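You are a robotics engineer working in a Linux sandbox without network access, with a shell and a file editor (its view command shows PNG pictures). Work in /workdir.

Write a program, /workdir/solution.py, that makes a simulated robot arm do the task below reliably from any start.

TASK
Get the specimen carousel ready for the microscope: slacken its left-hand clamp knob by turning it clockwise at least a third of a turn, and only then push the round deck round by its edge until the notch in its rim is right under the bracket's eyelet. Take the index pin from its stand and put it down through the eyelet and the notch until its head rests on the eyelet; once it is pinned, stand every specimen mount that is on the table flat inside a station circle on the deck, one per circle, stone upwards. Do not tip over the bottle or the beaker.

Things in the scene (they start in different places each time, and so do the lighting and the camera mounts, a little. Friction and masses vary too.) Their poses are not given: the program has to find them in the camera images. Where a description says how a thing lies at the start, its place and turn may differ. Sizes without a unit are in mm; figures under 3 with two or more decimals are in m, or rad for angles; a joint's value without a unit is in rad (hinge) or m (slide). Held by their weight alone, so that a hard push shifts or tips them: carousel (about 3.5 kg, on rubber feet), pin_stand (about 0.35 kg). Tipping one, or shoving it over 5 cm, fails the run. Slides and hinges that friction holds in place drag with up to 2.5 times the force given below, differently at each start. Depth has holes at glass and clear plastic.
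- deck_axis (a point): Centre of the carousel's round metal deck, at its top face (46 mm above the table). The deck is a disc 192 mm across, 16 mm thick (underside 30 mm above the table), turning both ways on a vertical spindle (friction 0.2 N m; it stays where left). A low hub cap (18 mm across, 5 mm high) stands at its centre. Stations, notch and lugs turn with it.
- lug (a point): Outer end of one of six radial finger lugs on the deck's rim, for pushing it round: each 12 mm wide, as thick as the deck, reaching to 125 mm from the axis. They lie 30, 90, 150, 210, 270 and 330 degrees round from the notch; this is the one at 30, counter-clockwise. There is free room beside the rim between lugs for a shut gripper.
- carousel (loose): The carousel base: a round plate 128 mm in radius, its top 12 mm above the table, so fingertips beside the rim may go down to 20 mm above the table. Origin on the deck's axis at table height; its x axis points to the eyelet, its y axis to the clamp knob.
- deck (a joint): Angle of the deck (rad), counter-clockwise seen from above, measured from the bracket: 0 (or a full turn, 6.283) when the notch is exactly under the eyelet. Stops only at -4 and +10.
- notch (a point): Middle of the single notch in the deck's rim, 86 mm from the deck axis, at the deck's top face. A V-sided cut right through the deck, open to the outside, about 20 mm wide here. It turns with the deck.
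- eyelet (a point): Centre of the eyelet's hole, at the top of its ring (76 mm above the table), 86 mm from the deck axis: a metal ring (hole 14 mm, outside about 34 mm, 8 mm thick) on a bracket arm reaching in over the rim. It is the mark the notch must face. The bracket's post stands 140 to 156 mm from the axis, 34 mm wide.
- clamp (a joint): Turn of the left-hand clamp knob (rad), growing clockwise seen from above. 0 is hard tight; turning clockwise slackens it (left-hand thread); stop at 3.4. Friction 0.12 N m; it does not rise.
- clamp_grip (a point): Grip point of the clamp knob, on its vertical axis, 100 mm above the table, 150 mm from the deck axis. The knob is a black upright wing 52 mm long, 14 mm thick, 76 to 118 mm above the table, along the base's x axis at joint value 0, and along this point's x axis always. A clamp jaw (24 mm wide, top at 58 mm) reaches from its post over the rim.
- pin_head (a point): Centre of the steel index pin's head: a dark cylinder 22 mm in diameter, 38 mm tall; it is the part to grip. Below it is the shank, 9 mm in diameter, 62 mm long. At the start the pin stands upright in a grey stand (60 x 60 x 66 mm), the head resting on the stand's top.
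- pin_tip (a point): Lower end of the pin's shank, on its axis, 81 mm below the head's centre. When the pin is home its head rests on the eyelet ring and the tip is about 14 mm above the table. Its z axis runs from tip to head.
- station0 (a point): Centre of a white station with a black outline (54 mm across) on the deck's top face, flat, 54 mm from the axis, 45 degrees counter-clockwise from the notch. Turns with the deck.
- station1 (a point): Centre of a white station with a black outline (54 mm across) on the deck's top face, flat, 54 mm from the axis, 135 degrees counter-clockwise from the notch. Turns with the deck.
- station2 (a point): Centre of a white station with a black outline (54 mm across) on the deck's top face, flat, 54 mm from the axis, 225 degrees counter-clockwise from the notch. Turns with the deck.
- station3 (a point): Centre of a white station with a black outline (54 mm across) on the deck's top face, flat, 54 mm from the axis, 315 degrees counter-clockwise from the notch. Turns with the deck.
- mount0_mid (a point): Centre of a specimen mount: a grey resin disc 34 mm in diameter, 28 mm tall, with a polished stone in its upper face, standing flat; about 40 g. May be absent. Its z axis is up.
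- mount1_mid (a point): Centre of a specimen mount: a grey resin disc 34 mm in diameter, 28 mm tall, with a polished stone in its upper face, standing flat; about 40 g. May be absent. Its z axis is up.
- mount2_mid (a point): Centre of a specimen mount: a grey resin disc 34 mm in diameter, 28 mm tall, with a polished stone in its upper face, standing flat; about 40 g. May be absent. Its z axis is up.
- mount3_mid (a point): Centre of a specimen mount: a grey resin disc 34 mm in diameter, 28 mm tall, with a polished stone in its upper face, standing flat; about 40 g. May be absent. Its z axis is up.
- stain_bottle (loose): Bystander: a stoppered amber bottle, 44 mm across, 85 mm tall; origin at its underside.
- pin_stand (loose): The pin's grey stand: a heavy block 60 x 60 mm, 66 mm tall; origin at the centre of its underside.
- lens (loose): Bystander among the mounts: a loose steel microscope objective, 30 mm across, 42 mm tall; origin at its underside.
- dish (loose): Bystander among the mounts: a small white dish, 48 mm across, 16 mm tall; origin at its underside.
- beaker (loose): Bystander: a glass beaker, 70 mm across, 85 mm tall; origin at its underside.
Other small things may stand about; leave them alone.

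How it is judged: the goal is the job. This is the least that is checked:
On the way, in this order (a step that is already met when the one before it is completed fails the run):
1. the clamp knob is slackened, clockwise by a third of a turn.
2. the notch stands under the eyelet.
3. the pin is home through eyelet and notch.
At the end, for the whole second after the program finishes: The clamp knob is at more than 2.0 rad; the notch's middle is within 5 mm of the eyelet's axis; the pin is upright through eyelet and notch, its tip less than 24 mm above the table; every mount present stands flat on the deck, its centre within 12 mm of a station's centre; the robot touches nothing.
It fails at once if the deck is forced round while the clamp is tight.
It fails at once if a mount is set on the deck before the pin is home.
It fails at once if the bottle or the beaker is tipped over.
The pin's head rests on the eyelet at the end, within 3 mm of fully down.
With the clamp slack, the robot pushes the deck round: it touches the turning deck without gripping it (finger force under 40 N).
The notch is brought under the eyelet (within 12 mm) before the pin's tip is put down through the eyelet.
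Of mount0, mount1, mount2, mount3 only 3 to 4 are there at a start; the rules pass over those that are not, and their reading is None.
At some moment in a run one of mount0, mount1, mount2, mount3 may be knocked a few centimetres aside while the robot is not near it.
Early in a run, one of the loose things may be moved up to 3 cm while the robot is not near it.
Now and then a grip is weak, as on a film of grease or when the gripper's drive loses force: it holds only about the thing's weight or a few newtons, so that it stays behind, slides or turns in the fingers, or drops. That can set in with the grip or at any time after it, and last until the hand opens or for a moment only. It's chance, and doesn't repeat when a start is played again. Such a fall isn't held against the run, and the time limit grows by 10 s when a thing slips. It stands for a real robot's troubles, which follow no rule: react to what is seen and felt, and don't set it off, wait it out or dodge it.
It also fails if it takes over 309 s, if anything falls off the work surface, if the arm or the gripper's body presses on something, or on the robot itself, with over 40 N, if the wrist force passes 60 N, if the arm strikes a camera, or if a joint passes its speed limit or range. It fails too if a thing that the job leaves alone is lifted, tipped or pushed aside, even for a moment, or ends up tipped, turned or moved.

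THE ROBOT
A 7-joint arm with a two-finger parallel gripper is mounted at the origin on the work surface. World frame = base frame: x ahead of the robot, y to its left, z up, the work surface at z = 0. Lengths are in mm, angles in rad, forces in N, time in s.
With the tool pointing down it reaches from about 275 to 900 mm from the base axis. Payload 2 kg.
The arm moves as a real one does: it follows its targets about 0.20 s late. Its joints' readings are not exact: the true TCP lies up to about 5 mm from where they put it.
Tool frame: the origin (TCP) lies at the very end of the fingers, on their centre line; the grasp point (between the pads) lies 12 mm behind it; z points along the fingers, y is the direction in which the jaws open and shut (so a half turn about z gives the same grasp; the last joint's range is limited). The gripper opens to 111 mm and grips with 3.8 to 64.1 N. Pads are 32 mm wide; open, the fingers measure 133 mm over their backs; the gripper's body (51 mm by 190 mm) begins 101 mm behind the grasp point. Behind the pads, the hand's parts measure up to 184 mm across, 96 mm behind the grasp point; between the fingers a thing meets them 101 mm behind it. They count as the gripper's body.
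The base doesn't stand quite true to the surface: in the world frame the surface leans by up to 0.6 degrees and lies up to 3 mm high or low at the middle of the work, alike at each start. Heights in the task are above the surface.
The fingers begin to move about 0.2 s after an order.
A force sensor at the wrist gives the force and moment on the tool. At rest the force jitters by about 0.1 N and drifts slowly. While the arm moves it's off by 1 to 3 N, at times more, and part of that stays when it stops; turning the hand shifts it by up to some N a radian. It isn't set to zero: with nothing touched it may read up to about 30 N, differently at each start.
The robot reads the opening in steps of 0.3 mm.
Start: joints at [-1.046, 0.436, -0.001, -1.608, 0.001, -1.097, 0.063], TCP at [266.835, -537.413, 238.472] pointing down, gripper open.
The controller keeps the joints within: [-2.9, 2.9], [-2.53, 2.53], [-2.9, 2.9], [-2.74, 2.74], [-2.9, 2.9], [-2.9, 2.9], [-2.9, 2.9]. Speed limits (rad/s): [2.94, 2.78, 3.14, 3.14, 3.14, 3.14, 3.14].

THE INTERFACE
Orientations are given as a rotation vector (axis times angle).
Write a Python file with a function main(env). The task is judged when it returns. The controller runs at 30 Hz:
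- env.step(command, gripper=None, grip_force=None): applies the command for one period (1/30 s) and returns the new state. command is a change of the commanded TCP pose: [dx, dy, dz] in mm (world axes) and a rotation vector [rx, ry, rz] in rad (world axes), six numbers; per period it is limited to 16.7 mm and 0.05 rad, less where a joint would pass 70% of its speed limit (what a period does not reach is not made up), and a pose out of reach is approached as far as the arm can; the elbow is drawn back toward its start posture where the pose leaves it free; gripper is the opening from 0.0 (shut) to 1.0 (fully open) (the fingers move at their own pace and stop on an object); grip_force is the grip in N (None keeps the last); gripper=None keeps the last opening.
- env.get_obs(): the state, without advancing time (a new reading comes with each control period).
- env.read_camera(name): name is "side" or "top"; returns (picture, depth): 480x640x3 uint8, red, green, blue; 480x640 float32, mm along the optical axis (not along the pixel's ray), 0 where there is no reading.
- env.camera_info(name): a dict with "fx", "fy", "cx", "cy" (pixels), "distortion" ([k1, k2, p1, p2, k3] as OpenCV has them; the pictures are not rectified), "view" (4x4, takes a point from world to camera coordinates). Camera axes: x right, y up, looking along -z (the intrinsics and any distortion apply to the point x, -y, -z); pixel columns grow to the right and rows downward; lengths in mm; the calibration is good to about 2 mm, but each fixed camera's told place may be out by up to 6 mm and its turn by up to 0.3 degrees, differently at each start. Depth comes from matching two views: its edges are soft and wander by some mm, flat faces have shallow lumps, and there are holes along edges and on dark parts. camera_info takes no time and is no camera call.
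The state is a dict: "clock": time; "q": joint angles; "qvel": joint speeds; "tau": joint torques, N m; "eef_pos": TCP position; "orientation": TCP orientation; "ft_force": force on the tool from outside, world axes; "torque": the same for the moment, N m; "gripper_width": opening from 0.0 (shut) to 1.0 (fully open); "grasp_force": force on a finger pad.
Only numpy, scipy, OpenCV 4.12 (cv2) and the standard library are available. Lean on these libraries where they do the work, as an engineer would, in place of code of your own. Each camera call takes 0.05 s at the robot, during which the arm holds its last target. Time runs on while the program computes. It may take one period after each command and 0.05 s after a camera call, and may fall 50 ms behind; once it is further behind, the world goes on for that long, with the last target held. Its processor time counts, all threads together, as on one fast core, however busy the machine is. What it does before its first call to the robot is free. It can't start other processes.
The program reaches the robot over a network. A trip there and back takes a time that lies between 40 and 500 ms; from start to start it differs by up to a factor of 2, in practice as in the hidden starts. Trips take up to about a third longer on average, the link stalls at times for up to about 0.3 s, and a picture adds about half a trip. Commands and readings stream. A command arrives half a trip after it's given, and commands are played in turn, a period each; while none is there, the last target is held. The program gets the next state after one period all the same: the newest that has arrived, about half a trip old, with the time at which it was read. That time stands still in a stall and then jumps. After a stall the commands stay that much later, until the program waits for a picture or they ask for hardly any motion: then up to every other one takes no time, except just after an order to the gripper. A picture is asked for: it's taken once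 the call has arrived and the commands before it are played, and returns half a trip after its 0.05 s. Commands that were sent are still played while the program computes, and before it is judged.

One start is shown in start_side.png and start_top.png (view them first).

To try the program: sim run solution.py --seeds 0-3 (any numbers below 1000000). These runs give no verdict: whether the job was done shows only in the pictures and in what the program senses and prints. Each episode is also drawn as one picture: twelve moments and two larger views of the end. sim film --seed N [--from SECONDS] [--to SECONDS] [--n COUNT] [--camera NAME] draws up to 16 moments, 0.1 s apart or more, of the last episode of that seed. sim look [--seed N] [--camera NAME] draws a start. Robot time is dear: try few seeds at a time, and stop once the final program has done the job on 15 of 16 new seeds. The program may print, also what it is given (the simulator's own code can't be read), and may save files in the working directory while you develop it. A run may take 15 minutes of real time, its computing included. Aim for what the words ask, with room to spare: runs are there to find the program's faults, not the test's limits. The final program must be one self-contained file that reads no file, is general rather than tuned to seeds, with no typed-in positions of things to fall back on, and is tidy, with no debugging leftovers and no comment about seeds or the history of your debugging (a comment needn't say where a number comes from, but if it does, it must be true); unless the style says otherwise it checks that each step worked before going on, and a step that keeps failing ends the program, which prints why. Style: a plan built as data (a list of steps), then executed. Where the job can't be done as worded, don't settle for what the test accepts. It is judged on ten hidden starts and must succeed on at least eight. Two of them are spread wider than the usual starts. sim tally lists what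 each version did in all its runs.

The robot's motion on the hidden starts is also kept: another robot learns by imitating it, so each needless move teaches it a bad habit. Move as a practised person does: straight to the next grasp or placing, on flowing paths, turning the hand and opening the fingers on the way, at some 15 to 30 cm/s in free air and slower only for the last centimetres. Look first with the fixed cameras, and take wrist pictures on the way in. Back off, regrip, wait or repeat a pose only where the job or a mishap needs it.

View /workdir/start_side.png

View /workdir/start_top.png

```bash
cd /workdir; ls -la; sim --help; nproc; python3 -c "import cv2,scipy,numpy;print(cv2.__version__,scipy.__version__,numpy.__version__)"; python3 -c "import matplotlib"
```

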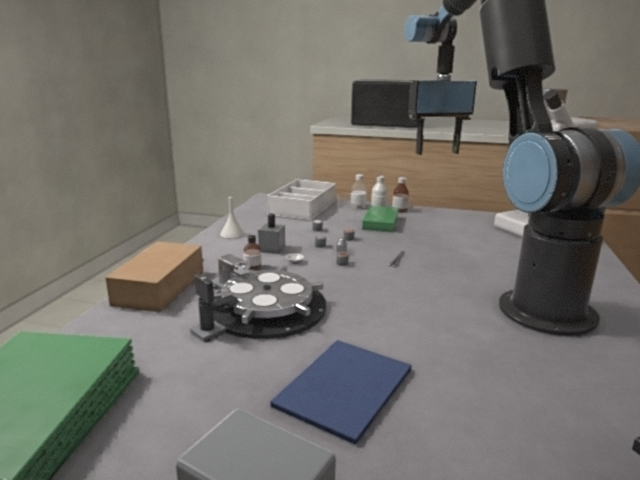

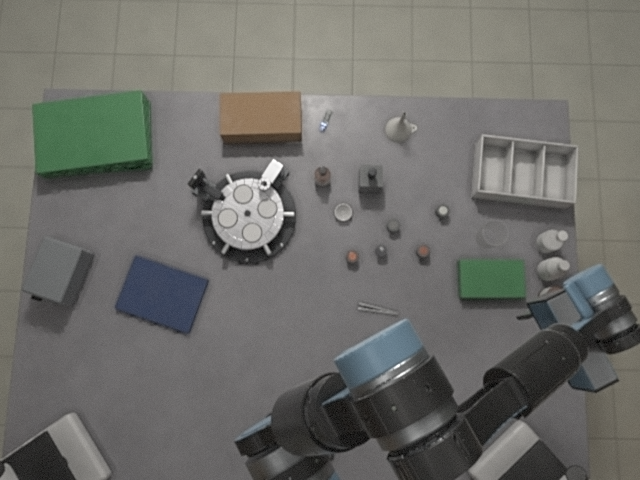

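```text
total 780
drwxr-xr-x  3 agent agent   4096 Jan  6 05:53 .
drwxr-xr-x 23 root  root    4096 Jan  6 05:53 ..
drwxr-xr-x  2 agent agent   4096 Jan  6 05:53 pics
-rw-r--r--  1 agent agent 372168 Jan  1  1970 start_side.png
-rw-r--r--  1 agent agent 413462 Jan  1  1970 start_top.png
usage: sim [-h] {run,look,film,tally} ...

positional arguments:
  {run,look,film,tally}

options:
  -h, --help            show this help message and exit
4
4.12.0 1.16.1 2.3.5
Traceback (most recent call last):
  File "<string>", line 1, in <module>
    import matplotlib
ModuleNotFoundError: No module named 'matplotlib'
```

```bash
cd /workdir; for c in run look film tally; do sim $c --help; done; ls pics; sim tally
```

```text
usage: sim run [-h] [--seeds SEEDS] [--film] program

positional arguments:
  program

options:
  -h, --help     show this help message and exit
  --seeds SEEDS
  --film
usage: sim look [-h] [--seed SEED] [--camera CAMERA]

options:
  -h, --help       show this help message and exit
  --seed SEED
  --camera CAMERA
usage: sim film [-h] [--seed SEED] [--from START] [--to STOP] [--n N]
                [--camera CAMERA]

options:
  -h, --help       show this help message and exit
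  --seed SEED
  --from START
  --to STOP
  --n N
  --camera CAMERA
usage: sim tally [-h] [program]

positional arguments:
  program

options:
  -h, --help  show this help message and exit
no runs yet
```

```bash
cd /workdir; mkdir -p data; cat > cap.py <<'E'
import numpy as np, pickle, time, os
def main(env):
    out={}
    o=env.get_obs(); print(o)
    for n in ("top","side"):
        out[n+"_info"]=env.camera_info(n)
        out[n]=[]
    for i in range(4):
        for n in ("top","side"):
            out[n].append(env.read_camera(n)); print(n,env.get_obs()["clock"])
    out["obs"]=o
    k=len([f for f in os.listdir("data") if f.startswith("cap")])
    pickle.dump(out,open("data/cap_%d.pkl"%time.time_ns(),"wb"))
    print(out["top_info"],out["side_info"])
E
time sim run cap.py --seeds 0-1; ls data pics
```

```text
seed 0: ran (3.75 s)
  peaks (forces smoothed over 0.04 s; joint_speed as a share of its limit): {'wrist_N': 0.02, 'joint_speed': 0.0}
  printed:
    {'clock': 0.0, 'q': array([-1.04563620e+00,  4.36958126e-01, -1.08183351e-03, -1.60821772e+00,
            7.14178227e-04, -1.09719046e+00,  6.30533094e-02]), 'qvel': array([-0.00389966, -0.00157054, -0.00343341, -0.00011152,  0.00188874,
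            0.00597135,  0.00039283]), 'tau': array([ 2.76989104e-01, -3.92376207e+01, -1.92464593e+00,  1.52230888e+01,
           -6.83118804e-01, -5.29930604e-03,  1.76165983e-02]), 'eef_pos': array([ 266.86747373, -537.30426531,  238.06012594]), 'orientation': array([-2.66960085e+00,  1.65516067e+00,  9.38917854e-04]), 'ft_force': array([  7.45347384,  14.5721912 , -24.42415117]), 'torque': array([ 0.44780227, -0.02625979,  0.11959193]), 'grasp_force': 0.0, 'gripper_width': 1.0}
    top 0.225
    side 0.5417
    top 0.8583
    side 1.15
    top 1.4583
    side 1.7917
    top 2.075
    side 2.35
    {'fx': 560.2293047878196, 'fy': 560.2293047878196, 'cx': 319.3717984081679, 'cy': 237.97077697574804, 'distortion': array([-0.00346712,  0.        ,  0.        ,  0.        ,  0.        ]), 'view': array([[-7.28175348e-03, -9.99970336e-01,  2.51079049e-03,
            -4.43932906e+01],
           [ 9.84738896e-01, -6.73417935e-03,  1.73907899e-01,
            -5.37947979e+02],
           [-1.73885832e-01,  3.73882750e-03,  9.84758721e-01,
            -1.42543956e+03],
           [ 0.00000000e+00,  0.00000000e+00,  0.00000000e+00,
             1.00000000e+00]])} {'fx': 487.42842907852895, 'fy': 487.42842907852895, 'cx': 317.8558660173729, 'cy': 242.35068779589452, 'distortion': array([-0.00751726,  0.        ,  0.        ,  0.        ,  0.        ]), 'view': array([[-9.68005417e-01, -2.49499144e-01,  2.67523695e-02,
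             5.01795312e+02],
           [ 1.09909568e-01, -3.25737566e-01,  9.39050012e-01,
            -1.52818002e+02],
           [-2.25577922e-01,  9.11945840e-01,  3.42738072e-01,
            -1.01638362e+03],
           [ 0.00000000e+00,  0.00000000e+00,  0.00000000e+00,
             1.00000000e+00]])}
seed 1: ran (2.93 s)
  peaks (forces smoothed over 0.04 s; joint_speed as a share of its limit): {'wrist_N': 0.02, 'joint_speed': 0.0}
  printed:
    {'clock': 0.0, 'q': array([-1.04560205e+00,  4.36989428e-01, -1.12946582e-03, -1.60825171e+00,
            7.23826621e-04, -1.09710012e+00,  6.29857994e-02]), 'qvel': array([-0.00333498, -0.00013646,  0.00393393,  0.0032291 ,  0.00237346,
            0.00304022,  0.00149914]), 'tau': array([ 2.79563439e-01, -3.92184652e+01, -1.91543719e+00,  1.52458912e+01,
           -6.66055332e-01,  2.05774600e-03,  1.73166748e-02]), 'eef_pos': array([ 266.86763817, -537.31206901,  238.03076331]), 'orientation': array([-2.66966435e+00,  1.65510013e+00,  9.12815515e-04]), 'ft_force': array([  2.23817397, -13.71626235,  -6.29335354]), 'torque': array([ 0.0340435 ,  0.000317  , -0.00047051]), 'grasp_force': 0.0, 'gripper_width': 1.0}
    top 0.1417
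    side 0.3667
    top 0.575
    side 0.775
    top 0.975
    side 1.175
    top 1.3833
    side 1.5833
    {'fx': 560.2293047878196, 'fy': 560.2293047878196, 'cx': 319.3717984081679, 'cy': 237.97077697574804, 'distortion': array([-0.00346712,  0.        ,  0.        ,  0.        ,  0.        ]), 'view': array([[-1.98723683e-02, -9.99795363e-01, -3.78426036e-03,
            -2.10767236e+01],
           [ 9.83415026e-01, -2.02289921e-02,  1.80237826e-01,
            -5.34197587e+02],
           [-1.80277495e-01, -1.39746027e-04,  9.83615781e-01,
            -1.44606166e+03],
           [ 0.00000000e+00,  0.00000000e+00,  0.00000000e+00,
             1.00000000e+00]])} {'fx': 487.42842907852895, 'fy': 487.42842907852895, 'cx': 317.8558660173729, 'cy': 242.35068779589452, 'distortion': array([-0.00751726,  0.        ,  0.        ,  0.        ,  0.        ]), 'view': array([[-9.72761349e-01, -2.31479696e-01, -1.23494332e-02,
             5.06940113e+02],
           [ 7.00666324e-02, -3.44391960e-01,  9.36207693e-01,
            -1.30390545e+02],
           [-2.20966118e-01,  9.09841375e-01,  3.51230190e-01,
            -1.03778032e+03],
           [ 0.00000000e+00,  0.00000000e+00,  0.00000000e+00,
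             1.00000000e+00]])}
2 run
data:
cap_1799214837499600861.pkl
cap_1799214838177037925.pkl

pics:

real	0m10.599s
user	0m0.042s
sys	0m0.004s
```

```bash
cd /workdir; sim run cap.py --seeds 2-7 | grep -E "seed|side 1|side 2"; cat > v.py <<'E'
import pickle,glob,cv2,numpy as np
fs=sorted(glob.glob("data/cap_*.pkl"))
D=[pickle.load(open(f,'rb')) for f in fs]
ims=[d['top'][0][0][60:380,120:560,::-1] for d in D]
cv2.imwrite("pics/a.png",np.vstack([np.hstack(ims[i:i+3]+[np.zeros_like(ims[0])]*(3-len(ims[i:i+3]))) for i in (0,3,6)]))
ims=[d['side'][0][0][130:430,80:520,::-1] for d in D]
cv2.imwrite("pics/b.png",np.vstack([np.hstack(ims[i:i+3]+[np.zeros_like(ims[0])]*(3-len(ims[i:i+3]))) for i in (0,3,6)]))
for d in D:
  for n in('top','side'):
    V=d[n+'_info']['view'];print(n,np.linalg.inv(V)[:3,3].round())
E
python3 v.py
```

View /workdir/pics/a.png

View /workdir/pics/b.png

```text
seed 2: ran (3.96 s)
    side 1.225
    side 1.8833
    side 2.55
seed 3: ran (2.93 s)
    side 1.175
    side 1.5833
seed 4: ran (3.73 s)
    side 1.1167
    side 1.75
    side 2.3333
seed 5: ran (3.64 s)
    side 1.075
    side 1.675
    side 2.2583
seed 6: ran (3.81 s)
    side 1.2667
    side 1.8583
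    side 2.425
seed 7: ran (3.04 s)
    side 1.2
    side 1.6917
top [ 264.  -32. 1519.]
side [ 273. 1017.  493.]
top [ 282.  -43. 1497.]
side [ 273. 1002.  478.]
top [ 289.  -32. 1525.]
side [ 253. 1026.  479.]
top [ 274.  -20. 1510.]
side [ 256. 1013.  498.]
top [ 276.  -15. 1524.]
side [ 269. 1021.  515.]
top [ 265.  -45. 1522.]
side [289. 990. 507.]
top [ 261.  -42. 1503.]
side [255. 998. 499.]
top [ 301.  -46. 1512.]
side [ 274. 1003.  492.]
```

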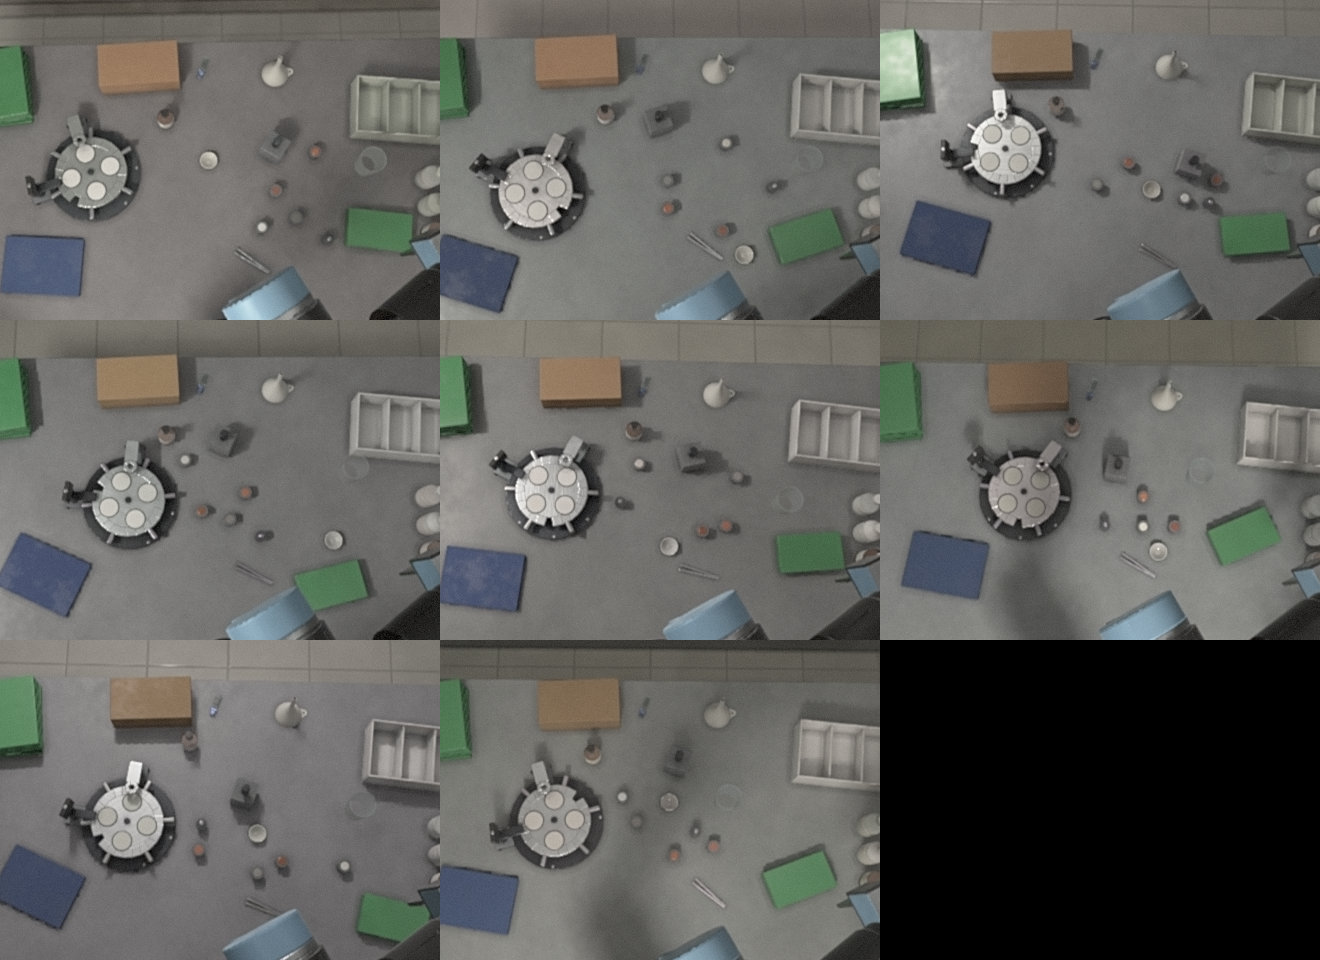

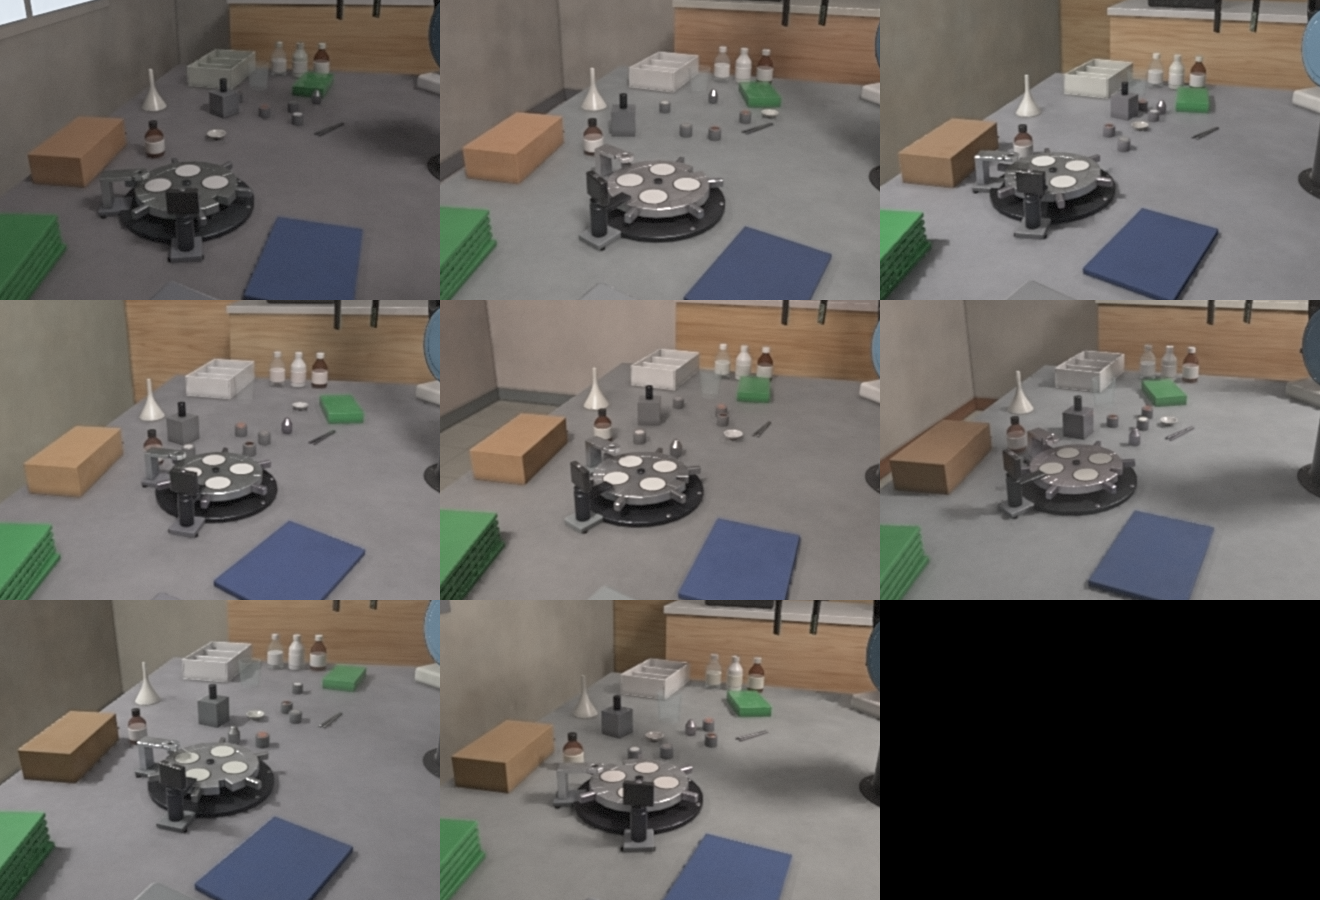

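```bash
cd /workdir; cat > lib0.py <<'E'
import pickle,glob,cv2,numpy as np
fs=sorted(glob.glob("data/cap_*.pkl"))
D=[pickle.load(open(f,'rb')) for f in fs]
def K(i): return np.array([[i['fx'],0,i['cx']],[0,i['fy'],i['cy']],[0,0,1]])
def cloud(i,dep):
    u,v=np.meshgrid(np.arange(640.),np.arange(480.))
    n=cv2.undistortPoints(np.dstack([u,v]).reshape(-1,1,2),K(i),i['distortion']).reshape(480,640,2)
    P=np.dstack([n[...,0]*dep,-n[...,1]*dep,-dep])
    T=np.linalg.inv(i['view'])
    return P@T[:3,:3].T+T[:3,3]
def proj(i,P):
    c=P@i['view'][:3,:3].T+i['view'][:3,3]
    x=c[...,0]/-c[...,2];y=c[...,1]/c[...,2]
    s=1+i['distortion'][0]*(x*x+y*y)
    return np.stack([i['fx']*x*s+i['cx'],i['fy']*y*s+i['cy']],-1)
E
cat > v.py <<'E'
from lib0 import *
rows=[]
for k in (0,5):
    d=D[k];i=d['top_info']
    im,dep=d['top'][0]
    z=cloud(i,dep)[...,2]
    c=cv2.applyColorMap(np.clip((z+10)*2,0,255).astype(np.uint8),cv2.COLORMAP_TURBO);c[dep==0]=0
    s=np.s_[150:310,135:525]
    rows+= [cv2.resize(im[s][...,::-1],None,fx=4,fy=4,interpolation=cv2.INTER_CUBIC),cv2.resize(c[s],None,fx=4,fy=4,interpolation=cv2.INTER_NEAREST)]
    zs=np.array([cloud(i,x[1])[...,2] for x in d['top']])
    print(zs[:,290:330,240:330].std(0).mean(), zs[:,290:330,240:330].mean(0).std(),zs[:,290:330,240:330].mean((1,2)))
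cv2.imwrite("pics/a.png",np.vstack(rows[:2]));cv2.imwrite("pics/b.png",np.vstack(rows[2:]))
d=D[0];i=d['side_info'];im,dep=d['side'][0]
z=cloud(i,dep)[...,2]
c=cv2.applyColorMap(np.clip((z+10)*2,0,255).astype(np.uint8),cv2.COLORMAP_TURBO);c[dep==0]=0
s=np.s_[190:400,140:440]
cv2.imwrite("pics/c.png",np.vstack([cv2.resize(cv2.convertScaleAbs(im[s][...,::-1],alpha=1.6),None,fx=4,fy=4,interpolation=cv2.INTER_CUBIC),cv2.resize(c[s],None,fx=4,fy=4,interpolation=cv2.INTER_NEAREST)]))
E
python3 v.py
```

View /workdir/pics/a.png

View /workdir/pics/b.png

View /workdir/pics/c.png

```text
13.298967491462804 47.3501276059379 [9.10160189 9.82198186 9.37728858 9.86965933]
14.044714143799032 48.959260319286564 [11.86541462  9.25772323 13.0757235  11.30982112]
```

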